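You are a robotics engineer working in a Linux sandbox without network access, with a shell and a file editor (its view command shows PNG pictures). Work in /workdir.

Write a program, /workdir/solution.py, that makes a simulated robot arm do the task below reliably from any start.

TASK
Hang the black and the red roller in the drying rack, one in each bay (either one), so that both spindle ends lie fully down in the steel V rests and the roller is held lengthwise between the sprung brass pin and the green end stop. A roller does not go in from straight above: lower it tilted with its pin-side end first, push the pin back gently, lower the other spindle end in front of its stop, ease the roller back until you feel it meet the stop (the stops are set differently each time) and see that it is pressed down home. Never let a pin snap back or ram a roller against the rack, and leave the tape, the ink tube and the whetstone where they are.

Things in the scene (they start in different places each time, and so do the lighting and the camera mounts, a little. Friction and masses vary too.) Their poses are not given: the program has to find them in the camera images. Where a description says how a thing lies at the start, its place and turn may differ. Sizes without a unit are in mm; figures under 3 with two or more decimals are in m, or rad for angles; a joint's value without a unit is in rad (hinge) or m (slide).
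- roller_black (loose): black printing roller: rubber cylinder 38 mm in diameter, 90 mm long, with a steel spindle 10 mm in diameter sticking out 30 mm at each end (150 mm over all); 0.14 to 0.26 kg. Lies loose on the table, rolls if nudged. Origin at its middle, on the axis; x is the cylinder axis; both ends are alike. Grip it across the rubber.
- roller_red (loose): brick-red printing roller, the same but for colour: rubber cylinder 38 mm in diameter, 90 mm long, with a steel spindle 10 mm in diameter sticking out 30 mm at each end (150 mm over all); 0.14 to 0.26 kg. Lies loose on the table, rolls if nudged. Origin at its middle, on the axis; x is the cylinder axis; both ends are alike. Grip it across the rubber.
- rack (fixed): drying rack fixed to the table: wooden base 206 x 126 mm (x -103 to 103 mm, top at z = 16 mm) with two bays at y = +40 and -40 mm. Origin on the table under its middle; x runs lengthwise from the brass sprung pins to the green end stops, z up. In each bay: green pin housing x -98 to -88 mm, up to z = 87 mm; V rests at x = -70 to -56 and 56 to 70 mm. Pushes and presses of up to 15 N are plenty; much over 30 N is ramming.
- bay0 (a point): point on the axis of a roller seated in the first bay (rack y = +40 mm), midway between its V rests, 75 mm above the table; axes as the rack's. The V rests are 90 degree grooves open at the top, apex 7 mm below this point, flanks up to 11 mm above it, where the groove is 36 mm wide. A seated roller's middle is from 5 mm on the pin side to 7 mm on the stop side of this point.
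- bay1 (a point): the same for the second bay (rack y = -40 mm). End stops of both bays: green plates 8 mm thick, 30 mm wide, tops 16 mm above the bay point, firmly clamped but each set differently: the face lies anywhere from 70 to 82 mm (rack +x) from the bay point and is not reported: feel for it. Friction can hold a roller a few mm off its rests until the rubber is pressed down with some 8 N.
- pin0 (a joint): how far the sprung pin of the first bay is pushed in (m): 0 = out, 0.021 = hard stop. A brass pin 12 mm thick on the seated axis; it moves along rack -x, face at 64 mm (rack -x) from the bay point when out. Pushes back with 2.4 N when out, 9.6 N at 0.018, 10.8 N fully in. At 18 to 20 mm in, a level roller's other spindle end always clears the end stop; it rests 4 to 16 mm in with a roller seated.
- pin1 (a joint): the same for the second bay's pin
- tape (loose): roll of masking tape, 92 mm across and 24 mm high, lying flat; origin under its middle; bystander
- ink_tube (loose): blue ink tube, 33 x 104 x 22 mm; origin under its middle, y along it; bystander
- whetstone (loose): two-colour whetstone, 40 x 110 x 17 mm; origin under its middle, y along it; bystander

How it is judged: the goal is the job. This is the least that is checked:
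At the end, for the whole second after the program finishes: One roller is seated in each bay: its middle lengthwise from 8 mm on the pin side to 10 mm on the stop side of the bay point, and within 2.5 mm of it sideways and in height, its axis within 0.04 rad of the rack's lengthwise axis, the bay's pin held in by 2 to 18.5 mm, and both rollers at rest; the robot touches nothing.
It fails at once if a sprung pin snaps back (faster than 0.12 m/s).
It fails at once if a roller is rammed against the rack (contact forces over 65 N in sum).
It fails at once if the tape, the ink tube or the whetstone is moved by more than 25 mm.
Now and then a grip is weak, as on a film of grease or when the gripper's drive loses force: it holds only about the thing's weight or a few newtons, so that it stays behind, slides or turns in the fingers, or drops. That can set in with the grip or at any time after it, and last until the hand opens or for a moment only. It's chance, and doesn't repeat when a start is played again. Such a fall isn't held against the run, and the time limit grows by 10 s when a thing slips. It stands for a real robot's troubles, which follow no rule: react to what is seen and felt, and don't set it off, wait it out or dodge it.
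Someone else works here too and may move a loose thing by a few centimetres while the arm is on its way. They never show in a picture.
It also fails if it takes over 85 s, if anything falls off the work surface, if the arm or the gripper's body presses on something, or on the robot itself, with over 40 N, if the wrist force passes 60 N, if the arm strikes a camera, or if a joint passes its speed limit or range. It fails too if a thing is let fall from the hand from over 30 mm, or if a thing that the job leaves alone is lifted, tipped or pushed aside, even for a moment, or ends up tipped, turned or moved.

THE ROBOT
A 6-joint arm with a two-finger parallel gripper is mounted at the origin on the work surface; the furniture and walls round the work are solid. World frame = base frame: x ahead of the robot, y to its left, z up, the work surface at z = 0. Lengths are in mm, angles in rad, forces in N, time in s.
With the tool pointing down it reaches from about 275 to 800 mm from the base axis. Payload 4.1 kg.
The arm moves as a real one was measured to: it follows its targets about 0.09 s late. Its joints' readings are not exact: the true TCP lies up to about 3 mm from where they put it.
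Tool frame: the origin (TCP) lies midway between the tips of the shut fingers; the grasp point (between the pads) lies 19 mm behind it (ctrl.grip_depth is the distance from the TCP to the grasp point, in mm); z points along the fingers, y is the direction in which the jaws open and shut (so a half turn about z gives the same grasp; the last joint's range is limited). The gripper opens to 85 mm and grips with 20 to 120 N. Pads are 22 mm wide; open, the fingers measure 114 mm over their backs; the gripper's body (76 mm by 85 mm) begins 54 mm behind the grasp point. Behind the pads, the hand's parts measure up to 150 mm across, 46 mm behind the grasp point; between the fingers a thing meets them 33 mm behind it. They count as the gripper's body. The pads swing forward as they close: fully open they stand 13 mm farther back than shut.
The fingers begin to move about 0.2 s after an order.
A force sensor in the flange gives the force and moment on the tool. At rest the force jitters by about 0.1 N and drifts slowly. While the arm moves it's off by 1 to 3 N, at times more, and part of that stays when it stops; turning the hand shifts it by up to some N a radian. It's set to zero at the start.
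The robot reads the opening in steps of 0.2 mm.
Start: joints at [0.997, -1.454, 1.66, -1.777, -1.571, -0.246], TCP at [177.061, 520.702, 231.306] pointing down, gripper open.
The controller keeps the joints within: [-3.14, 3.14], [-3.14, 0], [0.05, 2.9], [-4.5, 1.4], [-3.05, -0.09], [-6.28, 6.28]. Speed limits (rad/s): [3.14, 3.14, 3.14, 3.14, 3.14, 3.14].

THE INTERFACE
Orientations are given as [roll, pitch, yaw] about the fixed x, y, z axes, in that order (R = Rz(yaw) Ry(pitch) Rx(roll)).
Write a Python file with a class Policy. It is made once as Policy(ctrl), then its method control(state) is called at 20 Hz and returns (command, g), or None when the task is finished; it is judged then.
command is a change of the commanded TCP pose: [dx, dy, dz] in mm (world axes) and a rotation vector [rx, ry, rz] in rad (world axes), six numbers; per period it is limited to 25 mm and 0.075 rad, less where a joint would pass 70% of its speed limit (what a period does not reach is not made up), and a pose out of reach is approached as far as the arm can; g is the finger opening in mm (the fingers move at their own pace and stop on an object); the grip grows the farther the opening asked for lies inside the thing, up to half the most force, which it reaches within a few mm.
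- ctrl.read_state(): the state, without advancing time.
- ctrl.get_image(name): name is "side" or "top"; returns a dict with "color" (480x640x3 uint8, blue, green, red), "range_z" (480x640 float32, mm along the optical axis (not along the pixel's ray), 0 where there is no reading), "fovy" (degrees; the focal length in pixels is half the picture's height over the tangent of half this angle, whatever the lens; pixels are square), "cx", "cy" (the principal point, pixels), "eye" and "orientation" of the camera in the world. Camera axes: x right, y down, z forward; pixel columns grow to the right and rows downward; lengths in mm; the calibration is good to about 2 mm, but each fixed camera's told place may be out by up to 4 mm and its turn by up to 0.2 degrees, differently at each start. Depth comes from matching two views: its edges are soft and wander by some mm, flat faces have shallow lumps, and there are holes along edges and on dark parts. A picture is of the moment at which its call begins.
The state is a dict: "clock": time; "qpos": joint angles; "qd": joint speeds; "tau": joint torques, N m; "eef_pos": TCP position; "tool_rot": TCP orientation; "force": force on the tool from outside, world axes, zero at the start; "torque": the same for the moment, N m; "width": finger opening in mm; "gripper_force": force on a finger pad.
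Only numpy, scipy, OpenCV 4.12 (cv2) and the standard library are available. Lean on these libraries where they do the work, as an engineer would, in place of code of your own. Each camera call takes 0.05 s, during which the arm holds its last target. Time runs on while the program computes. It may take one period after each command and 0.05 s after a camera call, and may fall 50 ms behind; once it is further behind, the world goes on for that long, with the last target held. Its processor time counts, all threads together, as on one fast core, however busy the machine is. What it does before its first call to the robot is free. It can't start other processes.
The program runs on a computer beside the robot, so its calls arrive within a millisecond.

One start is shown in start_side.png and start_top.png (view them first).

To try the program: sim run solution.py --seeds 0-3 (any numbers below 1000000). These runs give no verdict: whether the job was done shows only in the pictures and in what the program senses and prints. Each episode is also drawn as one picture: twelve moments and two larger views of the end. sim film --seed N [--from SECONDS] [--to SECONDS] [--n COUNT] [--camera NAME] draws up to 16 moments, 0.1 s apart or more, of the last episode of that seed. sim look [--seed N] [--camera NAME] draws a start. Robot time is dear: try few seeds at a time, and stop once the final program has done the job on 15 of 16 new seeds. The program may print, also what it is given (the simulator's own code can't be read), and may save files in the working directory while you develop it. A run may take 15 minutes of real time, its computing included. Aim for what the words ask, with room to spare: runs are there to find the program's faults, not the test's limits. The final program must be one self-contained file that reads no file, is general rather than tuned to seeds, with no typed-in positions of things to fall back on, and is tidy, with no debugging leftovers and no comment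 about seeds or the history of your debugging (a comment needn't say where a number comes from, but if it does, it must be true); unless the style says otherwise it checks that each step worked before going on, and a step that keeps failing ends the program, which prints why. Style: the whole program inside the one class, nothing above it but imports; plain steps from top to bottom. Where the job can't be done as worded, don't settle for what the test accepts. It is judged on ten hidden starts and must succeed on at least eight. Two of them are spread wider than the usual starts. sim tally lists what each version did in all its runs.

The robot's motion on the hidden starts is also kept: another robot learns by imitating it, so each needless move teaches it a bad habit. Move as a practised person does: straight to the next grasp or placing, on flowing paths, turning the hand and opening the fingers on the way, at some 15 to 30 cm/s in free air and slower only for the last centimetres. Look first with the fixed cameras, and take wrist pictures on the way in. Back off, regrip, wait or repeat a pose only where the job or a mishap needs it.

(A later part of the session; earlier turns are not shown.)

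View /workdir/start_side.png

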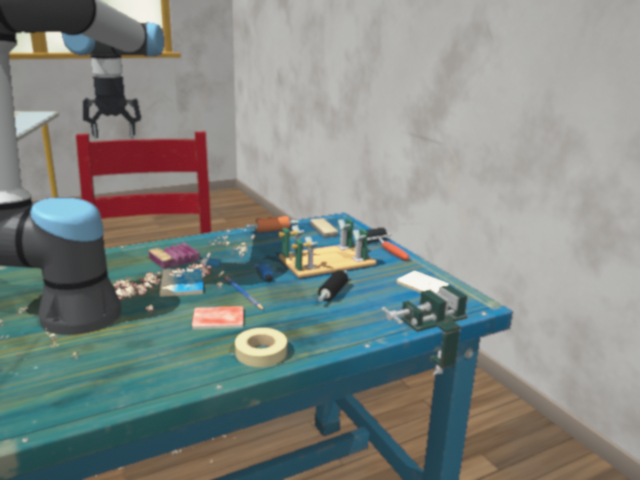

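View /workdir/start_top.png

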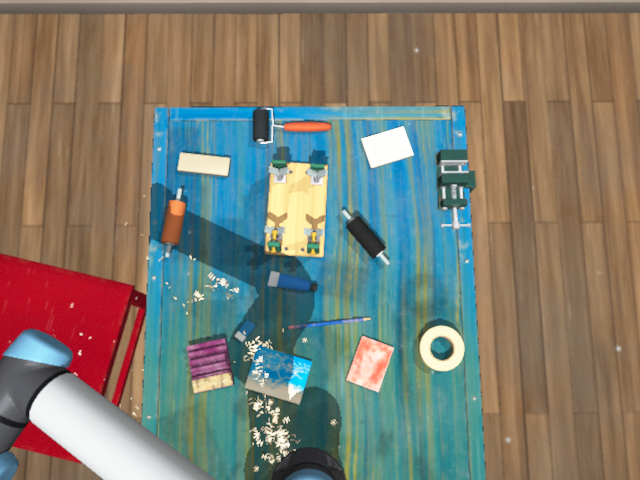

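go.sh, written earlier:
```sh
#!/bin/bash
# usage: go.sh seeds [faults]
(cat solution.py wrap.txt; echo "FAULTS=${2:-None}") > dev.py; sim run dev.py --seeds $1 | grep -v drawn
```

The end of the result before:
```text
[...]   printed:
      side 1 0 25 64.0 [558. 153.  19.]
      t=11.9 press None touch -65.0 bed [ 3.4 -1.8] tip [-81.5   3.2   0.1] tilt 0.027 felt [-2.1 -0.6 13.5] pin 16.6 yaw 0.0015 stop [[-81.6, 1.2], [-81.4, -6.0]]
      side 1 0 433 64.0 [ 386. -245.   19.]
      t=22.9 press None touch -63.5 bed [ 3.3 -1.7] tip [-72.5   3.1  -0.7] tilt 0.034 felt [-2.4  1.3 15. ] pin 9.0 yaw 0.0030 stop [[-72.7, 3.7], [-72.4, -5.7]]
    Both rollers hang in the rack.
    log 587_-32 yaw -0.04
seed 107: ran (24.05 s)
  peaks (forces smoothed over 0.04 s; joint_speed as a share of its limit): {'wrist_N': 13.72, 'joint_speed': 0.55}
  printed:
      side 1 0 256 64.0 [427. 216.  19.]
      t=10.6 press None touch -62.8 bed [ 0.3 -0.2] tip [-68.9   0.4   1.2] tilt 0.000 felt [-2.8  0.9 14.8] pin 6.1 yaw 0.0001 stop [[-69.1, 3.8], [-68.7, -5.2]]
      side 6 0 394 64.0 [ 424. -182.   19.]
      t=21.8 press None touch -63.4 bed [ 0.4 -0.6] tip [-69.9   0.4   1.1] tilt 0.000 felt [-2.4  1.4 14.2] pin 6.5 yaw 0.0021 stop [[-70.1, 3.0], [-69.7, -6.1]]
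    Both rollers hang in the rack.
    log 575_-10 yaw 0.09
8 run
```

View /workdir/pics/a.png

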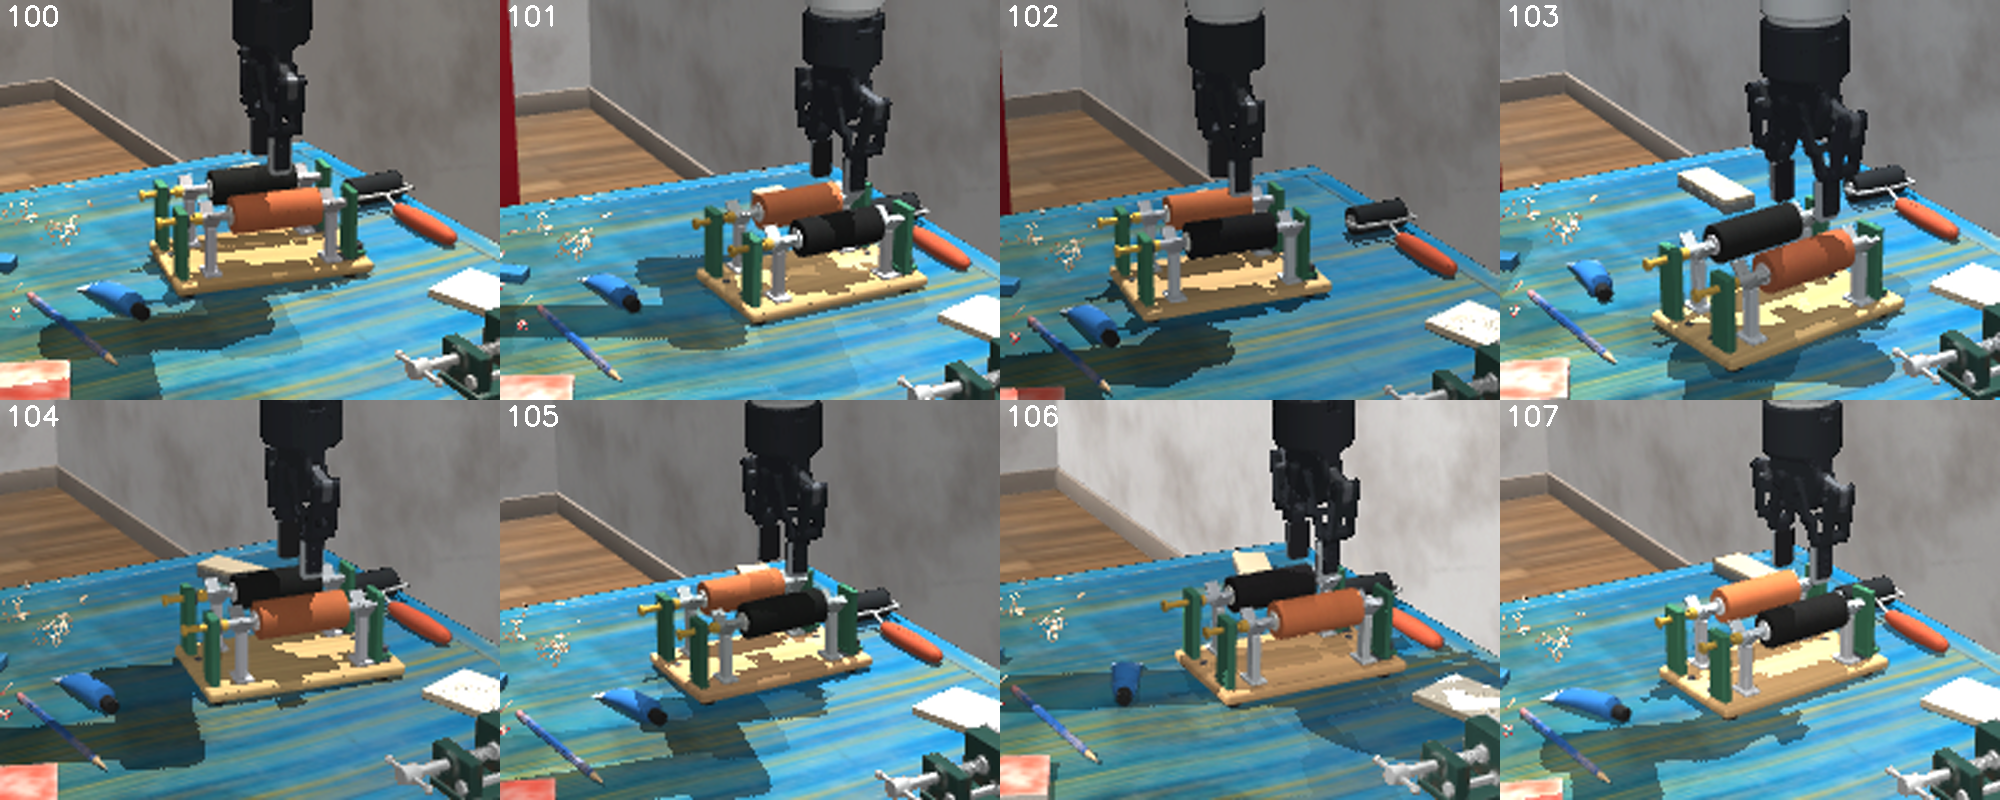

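```bash
cd /workdir && cat solution.py && cat go.sh wrap.txt pl.py && ls logs
```

```bash
cd /workdir && sim tally | tail -30
```

```text
import cv2
import numpy as np
from scipy.interpolate import BSpline
from scipy.ndimage import map_coordinates
from scipy.optimize import least_squares
from scipy.spatial.transform import Rotation


class Policy:
    """Hangs the two rollers in the drying rack. Lengths are in mm, forces in N.

    Each step is a generator: it sets the wanted pose and opening and yields once per period.
    A step that can go wrong returns what went wrong, or None when it worked.
    In the rack, a held roller is placed by its tilt and by its "tip": the middle of its
    pin-side end face, measured from the bay point along the rack's axes.
    """

    UP = np.array([0.0, 0.0, 1.0])
    PERIOD = 0.05
    TRIES = 5

    RADIUS = 19.0          # of the rubber
    HALF = 75.0            # half a roller's length
    BAY_Z = 75.0
    PIN_X = -64.0          # the face of a pin that is out

    DEPTH = 13.0           # the held roller's axis lies this far behind the TCP
    LEVER = 0.26           # m from the force sensor to the held roller
    GRIP_STIFFNESS = 2.8   # N per mm that the tip yields as the roller pitches in the pads
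    RIDE = 2.2             # the tip's height over the bottom of the V while it moves lengthwise
    OPEN, AJAR, SHUT = 64.0, 54.0, 20.0
    CLEAR_Z = 140.0        # TCP height at which a held roller clears the rack
    STEEP = 0.30           # tilt at which the rubber clears the end stop on the way in
    SHALLOW = 0.19         # tilt at which the spindle still clears it
    LEANING = 0.17         # tilt of a roller that lies on the rack with the pin out

    def __init__(self, ctrl):
        cv2.setNumThreads(1)
        self.ctrl = ctrl
        self.mounts = {}
        self.rollers = {}
        self.expected = np.zeros(3)    # how far the rack was felt to lie from where it was seen
        self.yaw = 0.0                 # the same for its turn
        self.sent = None
        self.steps = self.job()

    def control(self, state):
        """Run the job for one period and move towards the wanted pose, within the controller's limits."""
        self.state = state
        self.tcp = np.array(state["eef_pos"], float)
        self.tcp_rot = Rotation.from_euler("xyz", state["tool_rot"])
        if self.sent is None:
            self.sent = self.pos, self.rot = self.tcp, self.tcp_rot
            self.opening = self.OPEN
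        try:
            next(self.steps)
        except StopIteration:
            return None
        pos, rot = self.sent
        shift, turn = self.pos - pos, (self.rot * rot.inv()).as_rotvec()
        far, wide = np.linalg.norm(shift), np.linalg.norm(turn)
        share = 1 / max(1, far / 20, wide / 0.07, (far / 350 + wide) / 0.105)
        self.sent = pos + share * shift, Rotation.from_rotvec(share * turn) * rot
        return share * np.r_[shift, turn], self.opening

    # ---------------------------------------------------------------- the job

    def job(self):
        self.home = self.pos
        top, side = self.look("top"), self.look("side")
        if not self.find_rack(top):
            print("Stopped: the rack is not to be seen.")
            return
        for colour in ("black", "red"):
            self.note(colour, top, side)
        for colour in ("black", "red"):
            if colour not in self.rollers and not (yield from self.search(colour)):
                print(f"Stopped: the {colour} roller is not to be seen.")
                return

        # The nearer roller goes first, each into the bay on its own side.
        places = {colour: roller["centre"] for colour, roller in self.rollers.items()}
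        left = max(places, key=lambda colour: places[colour] @ self.rack_rot.apply([0, 1, 0]))
        for colour in sorted(places, key=lambda colour: np.linalg.norm(places[colour] - self.pos)):
            self.bay = self.rack_pos + self.rack_rot.apply([0, 40 if colour == left else -40, self.BAY_Z])
            trouble = yield from self.hang(colour)
            if trouble:
                print(f"Stopped at the {colour} roller: {trouble}.")
                return

        yield from self.glide([self.pos + 60 * self.UP], self.rot)
        yield from self.settle()
        print("Both rollers hang in the rack.")

    def hang(self, colour):
        """Fetch one roller and seat it in the bay, starting afresh after a mishap."""
        first_place = self.rollers[colour]
        for _ in range(self.TRIES):
            trouble = yield from self.reach(self.rollers[colour])
            trouble = trouble or (yield from self.grip())
            trouble = trouble or (yield from self.carry())
            trouble = trouble or (yield from self.find_pin())
            if not trouble:
                trouble = yield from self.insert()
                return (yield from self.release()) or trouble
            print(f"The {colour} roller: {trouble}.")
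            if self.holding():
                yield from self.put_down(first_place)
            if not (yield from self.search(colour)):
                return "it is not to be seen"
        return f"{self.TRIES} tries failed"

    def reach(self, roller):
        """Bring the open hand round the roller, checking just above it that it still lies there."""
        rot = self.nearest_hand(roller["axis"])
        self.flip = 1 if rot.apply([1, 0, 0]) @ self.rack_rot.apply([1, 0, 0]) > 0 else -1
        checked, calm = False, []
        for left in self.travel(roller["centre"] + rot.apply([0, 0, self.DEPTH]), rot, creep=(25, 70)):
            if self.pos[2] > 100:
                self.opening = roller["opening"]
            if not checked and left < 75:
                checked = True
                if self.has_moved(roller):
                    yield from self.brake()
                    return "it has been moved"
            if left > 35 or not calm:
                calm = calm[-7:] + [self.state["force"][2]]
            elif self.state["force"][2] > np.mean(calm) + 12:
                self.pos = self.tcp
                return "a finger met something on the way down"
            yield
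        return None

    def grip(self):
        """Close on the roller; open and close again if the drive gives no force."""
        for _ in range(3):
            self.opening = self.SHUT
            yield from self.wait(1.2, until=lambda: self.state["gripper_force"] > 45 or self.state["width"] < 28)
            if not self.holding():
                return "it is not between the fingers"
            if self.state["gripper_force"] > 25:
                return None
            yield from self.release()
        return "the grip stays weak"

    def carry(self):
        """Carry the roller to just above the pin-side V rest, tilting it on the way."""
        self.tip, self.tilt = self.expected + [self.PIN_X + 11, 0, 15], self.STEEP
        self.bed = self.expected[1:].copy()
        for _ in self.travel(*self.in_bay(self.tip, self.tilt), creep=(5, 50)):
            if not self.holding():
                yield from self.brake()
                return "it slipped out of the fingers"
            yield
        yield from self.settle()
        return None

    def insert(self):
        """Seat the held roller; if it slips on the way, let the rack carry it and grip it afresh."""
        trouble = yield from self.bed_tip(self.touch_x + 2.5)

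        # A V that is not where it should be means that the roller has shifted in the fingers.
        square = abs(self.bed[1] - self.expected[2]) < 2.5
        trouble = trouble or (yield from self.seat(self.touch_x - 20.3, square))
        if not trouble and square:
            self.expected = np.r_[0.5 * (self.touch_x - self.PIN_X), self.bed]

        for _ in range(4):
            if trouble:
                print(f"Gripping afresh: {trouble}.")
                trouble = yield from self.regrip()
                trouble = trouble or (yield from self.seat(-np.inf, square=False))
        return trouble

    def seat(self, pushed_x, square):
        """From the pin to pressed home. Even after trouble the roller is eased back, to unload the hand."""
        trouble = yield from self.push_pin(pushed_x)
        trouble = trouble or (yield from self.lower_end(square))
        missed = yield from self.meet_stop()
        return trouble or missed or (yield from self.press_home())

    def find_pin(self):
        """Slide the tip down into the mouth of the V and along it until it touches the pin."""
        yield from self.tare()
        for _ in range(3):
            while self.lean()[0] < 0.8 and self.felt()[2] < 4:
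                if not self.holding():
                    return "it slipped out of the fingers"
                if self.tip[0] < self.expected[0] + self.PIN_X - 13:
                    return "its end found no pin"
                sink = np.clip(self.tip[2] - self.bed[1] - 4, 0, 1.5)
                yield from self.nudge(-0.6 if sink > 0 else -1.0, 0, -sink)
            touch = self.felt_tip()

            # The pin yields straight back at a few newtons; a V rest is hard, or pushes up or aside.
            # A weak grip yields before either does, and then only the place tells them apart.
            yield from self.shift(touch - [1.5, 0, 0], self.tilt, 0.05)
            up = self.felt()[2]
            yield
            up += self.felt()[2]
            yield
            (along, across), up = self.lean(), (up + self.felt()[2]) / 3
            at_pin = along > 2.2 or touch[0] < self.expected[0] + self.PIN_X + 4.5
            if at_pin and along < 5 and abs(across) < 0.8 and up < 1.7:
                self.touch_x = touch[0] + 0.4
                return None
            if along > 5 and up < 0.6 * along:
                for hop in ([1.5, 0, 0], [1.5, 0, 7], [-4, 0, 7]):
                    yield from self.shift(touch + hop, self.tilt, 0.2)
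            trouble = yield from self.bed_tip(self.tip[0])
            if trouble:
                return trouble
            yield from self.shift(self.tip + [3, 0, 5], self.tilt, 0.2)
            yield from self.settle()
        return "its end keeps meeting the rack short of the pin"

    def bed_tip(self, x):
        """Lower the tip at x to the bottom of the V, giving way sideways, to learn where the groove lies."""
        steady = 0
        for _ in range(80):
            across, up = self.lean()[1], self.felt()[2]
            _, y, z = self.felt_tip()
            z += up / self.GRIP_STIFFNESS
            if z < self.bed[1] - 4 or not self.holding():
                break
            steady = steady + 1 if up > 2.5 and abs(across) < 0.14 * up and abs(x - self.tip[0]) < 0.1 else 0
            if steady >= 3:
                self.bed = np.array([y, z])
                return None
            yield from self.nudge(np.clip(x - self.tip[0], -1.3, 1.3), self.give(across, 0.2),
                                  np.clip(0.16 * (up - 4.5), -0.65, 0.3))
        return "its end does not settle in the V"

    def push_pin(self, goal):
        """Push until the tip is at the goal, or the pin at its hard stop, easing a steep tilt meanwhile."""
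        places, pushes, before = [], [], 0.0
        for _ in range(100):
            along, _, up = self.felt()
            x, (push, across) = self.felt_tip()[0], self.lean()
            places.append(-x)
            pushes.append(push)
            earlier = lambda way: np.interp(-x - way, places, pushes, left=-np.inf)
            if along > 14 and up < 6 and earlier(2) > 8:
                yield from self.shift(np.r_[x + 1, self.tip[1:]], self.tilt, 0.2)
                return None
            if along > 17:
                return "the pin is blocked"
            if push < earlier(8) + 1:
                return "it slides in the fingers"
            if self.tip[0] < goal + 0.1 and (along + before) / 2 > 9:
                return None
            before = along
            ahead = np.clip(min(0.5 * (self.tip[0] - goal), 0.4 * (12 - along)), 0.35, 1.5)
            rise = np.clip(self.bed[1] + self.RIDE - self.tip[2], -1.2, 1.2)
            turn = 0.01 if up > 6 else np.clip(self.SHALLOW - self.tilt, -0.008, 0)
            yield from self.nudge(-ahead, self.give(across, 1.5), rise, turn)
        return "the pin does not go in"

    def lower_end(self, square):
        """Turn the roller about its tip until its far end is just above the V, in front of the stop.

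        A roller that sits square in the hand is then level; otherwise the V has to be felt for.
        """
        calm, lowest, fastest = self.felt()[2], 0.0 if square else -0.2, 0.016 if square else 0.009
        while self.tilt > lowest and self.felt()[0] > 5:
            drop = min(self.tilt - lowest, np.clip(0.35 * (self.tilt - lowest), 0.006, fastest))
            yield from self.nudge(0, self.give(self.lean()[1], 2.0), 0, -drop)
            if self.felt()[2] > calm + 3.5:
                yield from self.shift(self.tip, self.felt_tilt() + 0.014, 0.05)
                yield from self.wait(0.25)
                break
        return None if self.felt()[0] > 7 else "it slides in the fingers"

    def meet_stop(self):
        """Ease the roller back, the pin following, until it meets the stop or the pin runs out."""
        start, eased = self.felt_tip()[0], None
        pushes = [self.lean()[0]] * 2
        for _ in range(100):
            (along, _, up), push, x = self.felt(), self.lean()[0], self.felt_tip()[0]
            if along < -1.5 and (up < 5 or x > start + 2):
                self.tip[0] = x - 0.3
                return None
            if eased is None and (push < pushes[-2] - 1.6 or along < 1):
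                eased, self.tip[0] = x, x + 0.3
            elif eased is not None and x > eased + 1.5:
                if along < 1.5:
                    break
                eased = None
            pushes.append(push)

            # Dragging in the Vs would feel like the stop, so the roller is kept just off them.
            dragging = up > 3.5 and (eased is None or x < start + 2)
            back = 0.0 if dragging else 0.6 if eased is None else 0.25
            yield from self.nudge(back, self.centre_ends(), 0.3 * dragging)
        return "it met no stop"

    def press_home(self):
        """Press the roller down, resting lightly against the stop, until it sinks no farther."""
        height = lambda: self.felt_tip()[2] + self.HALF * self.felt_tilt()
        start, heights = height(), []
        for _ in range(80):
            along, _, up = self.felt()
            heights = heights + [height()] if up > 13 and -4 < along < 1.5 else []
            if len(heights) >= 5 and heights[-5] - heights[-1] < 0.12 and max(abs(self.side_forces())) < 1.2:
                return None
            if height() < start - 8:
                break
            yield from self.nudge(np.clip(0.012 * along, -0.2, 0.2), self.centre_ends(),
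                                  np.clip(0.022 * (up - 16), -0.35, 0.2))
        return "it gives way under the press"

    def regrip(self):
        """Let the rack carry the roller and grip it again, whether it lies level or leans on the stop."""
< truncated lines 314-508 >
....tan(np.radians(view["fovy"]) / 2)
        if name not in self.mounts:
            eye = view["eye"] = np.array(view["eye"], float)
            turn = view["turn"] = Rotation.from_euler("xyz", view["orientation"]).as_matrix()
            v, u = np.mgrid[0:480:3, 0:640:3].reshape(2, -1)
            p = self.points(view, u, v)
            p = p[(abs(p[:, 2]) < 15) & (np.hypot(p[:, 0], p[:, 1]) < 900)]
            rows = np.c_[p[:, :2] - eye[:2], np.ones(len(p))]
            flat = np.ones(len(p), bool)
            for band in (8, 5, 4, 4, 4, 4):
                plane = np.linalg.lstsq(rows[flat], p[flat, 2], rcond=None)[0]
                flat = abs(p[:, 2] - rows @ plane) < band
            level = Rotation.from_rotvec([-plane[1], plane[0], 0]).as_matrix()
            self.mounts[name] = eye - plane[2] * self.UP, level @ turn
        view["eye"], view["turn"] = self.mounts[name]
        return view

    def rays(self, view, u, v):
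        along = [(u - view["cx"]) / view["focal"], (v - view["cy"]) / view["focal"], np.ones(np.shape(u))]
        return np.stack(along, -1) @ view["turn"].T

    def points(self, view, u, v):
        """World points of the pixels that have a depth reading."""
        depth = view["range_z"][v, u]
        return (view["eye"] + self.rays(view, u, v) * depth[:, None])[depth > 0]

    def at_height(self, view, u, v, z):
        """World points where the pixels' rays reach the height z."""
        rays = self.rays(view, u, v)
        return view["eye"] + rays * ((z - view["eye"][2]) / rays[:, 2])[:, None]

    def pixels(self, view, points):
        p = (points - view["eye"]) @ view["turn"]
        return p[..., 0] / p[..., 2] * view["focal"] + view["cx"], p[..., 1] / p[..., 2] * view["focal"] + view["cy"]

    def raised(self, view):
        """Mask of what stands on the table, with a margin for the depth's soft edges."""
        v, u = np.ogrid[:480, :640]
        right, down, ahead = view["turn"][2]
        slope = right * (u - view["cx"]) / view["focal"] + down * (v - view["cy"]) / view["focal"] + ahead
        height = cv2.medianBlur((view["eye"][2] + view["range_z"] * slope).astype(np.float32), 5)
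        return cv2.dilate((height > 8).astype(np.uint8), np.ones((5, 5), np.uint8)) > 0

    def blobs(self, mask, least, most):
        """Pixel columns and rows of each patch of the mask whose area lies within the bounds."""
        mask = cv2.morphologyEx(mask.astype(np.uint8), cv2.MORPH_OPEN, np.ones((3, 3), np.uint8))
        count, labels, stats, _ = cv2.connectedComponentsWithStats(mask, connectivity=4)
        for i in range(1, count):
            x, y, w, h, area = stats[i]
            if least < area < most:
                v, u = np.nonzero(labels[y:y + h, x:x + w] == i)
                yield u + x, v + y

    def box(self, points):
        """Centre, long axis, length and width of the smallest rectangle round points seen from above."""
        centre, (a, b), angle = cv2.minAreaRect(points[:, :2].astype(np.float32))
        angle = np.radians(angle if a > b else angle + 90)
        return np.array(centre), angle, max(a, b), min(a, b)

    def find_rack(self, view):
        """Find the wooden base, fit its four edges, and tell the pin end from the stop end."""
        colour = view["color"].astype(np.float32) + 1
        blue, green, red = colour[..., 0], colour[..., 1], colour[..., 2]
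        yellowish = self.raised(view) & (red > 0.85 * green) & (green > 0.6 * red)
        masks = [yellowish & (red > ratio * blue) for ratio in (0.98, 1.15, 1.4)]
        found = []
        for u, v in (blob for mask in masks for blob in self.blobs(mask, 1500, 12000)):
            p = self.points(view, u, v)
            if len(p) and abs(np.median(p[:, 2]) - 16) < 8:
                centre, yaw, length, width = self.box(self.at_height(view, u, v, 16))
                found.append((abs(length - 206) + abs(width - 126), *centre, yaw))
        if not found or min(found)[0] > 45:
            return False
        pose = np.array(min(found)[1:])

        warmth = cv2.GaussianBlur((red - blue) / (red + blue), (0, 0), 0.5)
        across = np.arange(-9, 9.1, 0.5)
        for _ in range(2):
            frame = Rotation.from_euler("z", pose[2])
            marks = []
            for normal, reach, spots in (([1, 0, 0], 103, range(-18, 19, 3)), ([0, 1, 0], 63, range(-48, 49, 4))):
                for sign in (1, -1):
                    out = frame.apply(normal) * sign
                    middle = np.r_[pose[:2], 0] + out * reach
                    # On a side that faces the camera the outline is the lower edge, elsewhere the upper.
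                    middle[2] = 0 if (view["eye"] - middle) @ out > 0 else 16
                    for spot in spots:
                        line = middle + np.cross(self.UP, out) * spot + across[:, None] * out
                        profile = map_coordinates(warmth, self.pixels(view, line)[::-1], order=1)
                        inner, outer = profile[:5].mean(), profile[-5:].mean()
                        if inner - outer > 0.15:
                            edge = line[np.argmax(profile < (inner + outer) / 2)] - 0.25 * out
                            marks.append((*edge[:2], np.arctan2(out[1], out[0]) - pose[2], reach))
            x, y, facing, reach = np.array(marks).T
            gaps = lambda q: (x - q[0]) * np.cos(facing + q[2]) + (y - q[1]) * np.sin(facing + q[2]) - reach - q[3]
            fit = least_squares(gaps, np.r_[pose, 0], loss="soft_l1", f_scale=0.5)
            pose = fit.x[:3]

        def brass(yaw):
            pins = [[x, y, self.BAY_Z + 3] for x in range(-84, -66, 2) for y in (-40, 40)]
            spots = np.r_[pose[:2], 0] + Rotation.from_euler("z", yaw).apply(pins)
            return map_coordinates(warmth, self.pixels(view, spots)[::-1], order=1).mean()

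        self.rack_pos = np.r_[pose[:2], 0]
        self.rack_rot = Rotation.from_euler("z", max((pose[2], pose[2] + np.pi), key=brass))
        return True

    def find_roller(self, view, colour):
        """Centre and axis of the roller of this colour, or None unless its whole rubber is in view."""
        picture = cv2.GaussianBlur(view["color"], (0, 0), 0.5).astype(np.float32)
        blue, green, red = cv2.split(picture)
        most, least = cv2.max(cv2.max(blue, green), red), cv2.min(cv2.min(blue, green), red)
        if colour == "red":
            masks = [(green < share * red) & (blue < 0.8 * red) & (green > 0.3 * red) for share in (0.68, 0.76, 0.9)]
        else:
            limits = (65, 0.14), (85, 0.25), (100, 0.36)
            masks = [(most < dark) & (most - least < tint * most + 4) for dark, tint in limits]
        masks = np.array(masks) & self.raised(view)
        best, best_misfit = None, 1.0
        for u, v in (blob for mask in masks for blob in self.blobs(mask, 400, 1800)):
            p = self.points(view, u, v)
            if len(p) < 100 or not (20 < np.median(p[:, 2]) < 130 and np.hypot(*p[0, :2]) > 200):
                continue
            z = np.median(p[:, 2]) - 0.8 * self.RADIUS
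            on_table = z < self.RADIUS + 7
            flat = self.at_height(view, u, v, self.RADIUS if on_table else z)
            _, _, length, width = self.box(flat)
            misfit = max(abs(length - 92) / 9, abs(width - 38) / 7)
            if misfit < best_misfit:
                centre = flat.mean(axis=0)
                axis = np.r_[np.linalg.eigh(np.cov(flat[:, :2].T))[1][:, 1], 0]
                if not on_table:
                    along, across = (p - centre) @ axis, (p - centre) @ np.cross(axis, self.UP)
                    ridge = (abs(along) < 30) & (abs(across) < 9)
                    axis[2], top = np.polyfit(along[ridge], p[ridge, 2], 1)
                    centre[2] = top - self.RADIUS + 1
                best, best_misfit = (centre, axis / np.linalg.norm(axis)), misfit
        return best

    def note(self, colour, top, side):
        """Record where a roller lies, with the side picture to compare against later. False if it is hidden."""
        found = self.find_roller(top, colour)
        if found:
            centre, axis = found
            self.rollers[colour] = {"centre": centre, "axis": axis, "side": side, "opening": self.room(top, *found)}
        return bool(found)

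    def around(self, view, centre, reach):
        """The pixels within reach of a point and the world points that they show, as images."""
        u, v = np.round(self.pixels(view, centre)).astype(int)
        r = int(reach * view["focal"] / np.linalg.norm(centre - view["eye"]))
        v, u = np.mgrid[max(v - r, 0):min(v + r, 480), max(u - r, 0):min(u + r, 640)]
        depth = view["range_z"][v, u]
        return depth, view["eye"] + self.rays(view, u, v) * depth[..., None]

    def room(self, view, centre, axis):
        """The widest opening at which the fingers clear what lies beside the roller."""
        _, points = self.around(view, centre, 90)
        along, across, down = np.moveaxis((points - centre) @ self.hand(axis).as_matrix(), -1, 0)
        for opening in (self.OPEN, self.AJAR):
            backs = opening / 2 + np.where(-down > 25, 36, 18)
            inside = (abs(along) < 18) & (abs(across) > 27) & (abs(across) < backs) & (down < 6) & (down > -100)
            if cv2.erode(inside.astype(np.uint8), np.ones((2, 2), np.uint8)).sum() < 4:
                return opening
        return 48.0

    def has_moved(self, roller):
        """Compare the side camera's depth at the roller with what it was; the hand hides it from above."""
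        centre, axis = roller["centre"], roller["axis"]
        old, before = self.around(roller["side"], centre, 110)
        new, after = self.around(self.look("side"), centre, 110)

        def near(points, length, radius):
            along = (points - centre) @ axis
            off = np.linalg.norm(points - centre - along[..., None] * axis, axis=-1)
            return (abs(along) < length) & (off < radius) & (points[..., 2] > centre[2] - 6)

        def solid(mask):
            return cv2.erode(mask.astype(np.uint8), np.ones((3, 3), np.uint8)) > 0

        rubber = solid(near(before, 52, 26)) & (new > 0) & (new > old - 60)
        gone = rubber & (abs(new - old) > 14)
        risen = (before[..., 2] < 10) & (new < old - 14) & (after[..., 2] < centre[2] + 24)
        come = solid(risen & near(after, 85, 50))
        return gone.sum() + come.sum() > 0.18 * rubber.sum() + 8
#!/bin/bash
# usage: go.sh seeds [faults]
(sed "s/^        return gone.sum() + come.sum() >/        print(\"  side\", gone.sum(), come.sum(), rubber.sum(), roller[\"opening\"], centre.round()); return gone.sum() + come.sum() >/" solution.py; cat wrap.txt; echo "FAULTS=${2:-None}; PROBE=${3:-0}") > dev.py; sim run dev.py --seeds $1 | grep -v drawn

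import pickle
_Base = Policy
class Policy(_Base):
    def __init__(s, ctrl):
        super().__init__(ctrl); s.L=[]; s.I=[]; s.last=None; s.cnt=0
    def look(s,n):
        v=super().look(n)
        if len(s.I)<22: s.I.append((s.state['clock'],n,s.tcp,dict(v)))
        return v
    def meet_stop(s):
        s.on=None; hist=[]
        g=super().meet_stop()
        try:
            while True:
                next(g); hist.append((s.felt_tip()[0],s.felt()[0])); yield
        except StopIteration as e:
            s.hist=hist[-2:]+[(s.felt_tip()[0],s.felt()[0])]; return e.value
    def press_home(s):
        r=yield from super().press_home()
        print(f"  t={s.state['clock']:.1f} press {r} touch {s.touch_x:.1f} bed {s.bed.round(1)} tip {s.felt_tip().round(1)} tilt {s.tilt:.3f} felt {s.felt().round(1)} pin {s.touch_x-s.felt_tip()[0]:.1f} yaw {s.yaw:.4f} stop {np.round(s.hist[1:],1).tolist()}")
        if PROBE and not r:
            H=lambda:s.felt_tip()[2]+75*s.felt_tilt()
            h=H(); x0=s.tip[0]
            for d in [-.15]*26+[.15]*26+[0]*10:
                yield from s.nudge(d if d else 0.012*s.felt()[0],s.centre_ends(),np.clip(.022*(s.felt()[2]-(8 if d else 16)),-.3,.3))
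            yield from super().press_home()
            print('     probe: sank',round(h-H(),2),s.felt_tip().round(1),s.felt().round(1),round(s.yaw,4))
        return r
    def control(s, st):
        F=getattr(s,'fault',None)
        if F and F['on'] and F.get('hide',1): st=dict(st,gripper_force=60.0 if st['width']<40 else 0)
        r = super().control(st)
        g=s.steps; names=[]
        while g is not None and hasattr(g,'gi_code'): names.append(g.gi_code.co_name); g=g.gi_yieldfrom
        names=[n for n in names if n not in('nudge','wait','shift','glide','hang','insert','seat')]
        ph=names[-1] if names else 'end'
        ft=np.r_[s.felt(),s.lean()] if hasattr(s,'zero') else np.zeros(5)
        tip=(s.tip.copy(),s.felt_tip(),s.tilt) if hasattr(s,'tip') else (np.zeros(3),np.zeros(3),0)
        s.L.append(dict(st, phase=ph, pos=s.pos.copy(), rot=s.rot.as_rotvec(), g=s.opening, felt=ft, tip=tip))
        s.cnt=s.cnt+1 if ph==s.last else 0
        if FAULTS and F is None and hasattr(s,'rack_pos'):
            s.fault=F=dict(FAULTS.get(round(s.rack_pos[0]/3),FAULTS[None]),on=False,done=False,t=0)
        if F and r is not None:
            if not F['done'] and ph==F['ph'] and s.cnt==F['k']: F['on']=F['done']=True; print('  inject',F,round(st['clock'],2))
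            if F['on']:
                F['t']+=1
                if s.opening>40 or F['t']>F.get('n',999): F['on']=False
                else: r=(r[0],F['g'])
        s.last=ph
        if r is None:
            k=f'{s.rack_pos[0]:.0f}_{s.rack_pos[1]:.0f}'; print('log',k, 'yaw',s.rack_rot.as_rotvec()[2].round(2))
            pickle.dump((s.L,s.rack_pos,s.rack_rot.as_rotvec()),open(f'/workdir/logs/L{k}.pkl','wb'))
            pickle.dump(s.I,open(f'/workdir/logs/I{k}.pkl','wb'))
        return r
import pickle,sys,numpy as np
from scipy.spatial.transform import Rotation as R
L,p,r=pickle.load(open(sys.argv[1],'rb'))[:3]; r=R.from_rotvec(r).inv()
a,b=float(sys.argv[2]),float(sys.argv[3]); st=int(sys.argv[4]) if len(sys.argv)>4 else 1
F=lambda v,n=1:' '.join(f'{x:6.{n}f}' for x in v)
for l in L[::st]:
    if a<=l['clock']<=b:
        if l['phase'] in('reach','carry','search','put_down','job','grip'): print(f"{l['clock']:5.2f} {l['phase'][:8]:8}",F(l['eef_pos'],0),F([l['tool_rot'][2]],2),'|',F(r.apply(l['force'])),'|',F([l['width'],l['gripper_force']]))
        else: print(f"{l['clock']:5.2f} {l['phase'][:8]:8}",F(l['tip'][0]),F([l['tip'][2]],3),'|',F(l['tip'][1]),'|',F(l['felt']),'|',F([l['width'],l['gripper_force']],0))
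I501_-70.pkl
I504_-123.pkl
I524_32.pkl
I548_1.pkl
I554_0.pkl
I557_-29.pkl
I560_-0.pkl
I569_-13.pkl
I570_-40.pkl
I575_-10.pkl
I580.pkl
I580_-8.pkl
I580_41.pkl
I581_-21.pkl
I586_34.pkl
I587_-32.pkl
I589_-16.pkl
I592_9.pkl
L501_-70.pkl
L504_-123.pkl
L524_32.pkl
L548_1.pkl
L554_0.pkl
L557_-29.pkl
L560_-0.pkl
L569_-13.pkl
L570_-40.pkl
L575_-10.pkl
L580.pkl
L580_-8.pkl
L580_41.pkl
L581_-21.pkl
L586_34.pkl
L587_-32.pkl
L589_-16.pkl
L592_9.pkl
```

```text
versions 1-1: 6 runs
version 2, dev.py: 1 runs, on seeds 0; peak wrist force 21 N, highest fall 0 mm, largest shift of a thing to be left alone 0 mm
version 3, dev.py: 3 runs, on seeds 0-2; peak wrist force 25 N, highest fall 0 mm, largest shift of a thing to be left alone 0 mm
version 4, dev.py: 3 runs, on seeds 3-5; peak wrist force 31 N, highest fall 0 mm, largest shift of a thing to be left alone 0 mm
version 5, dev.py: 3 runs, on seeds 5-7; peak wrist force 17 N, highest fall 0 mm, largest shift of a thing to be left alone 0 mm
version 6, dev.py: 3 runs, on seeds 6-8; peak wrist force 14 N, highest fall 0 mm, largest shift of a thing to be left alone 0 mm
version 7, dev.py: 1 runs, on seeds 5; peak wrist force 14 N, highest fall 0 mm, largest shift of a thing to be left alone 0 mm
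version 8, dev.py: 4 runs, on seeds 0-3; peak wrist force 15 N, highest fall 104 mm, largest shift of a thing to be left alone 0 mm
version 9, dev.py: 4 runs, on seeds 0-3; peak wrist force 14 N, highest fall 1 mm, largest shift of a thing to be left alone 0 mm
version 10, dev.py: 1 runs, on seeds 1; peak wrist force 15 N, highest fall 0 mm, largest shift of a thing to be left alone 0 mm
version 11, dev.py: 1 runs, on seeds 0; peak wrist force 15 N, highest fall 30 mm, largest shift of a thing to be left alone 0 mm
version 12, dev.py: 4 runs, on seeds 0-3; peak wrist force 20 N, highest fall 0 mm, largest shift of a thing to be left alone 0 mm
version 13, dev.py: 8 runs, on seeds 100-107; peak wrist force 15 N, highest fall 0 mm, largest shift of a thing to be left alone 0 mm
The program as it stands hasn't run.
```

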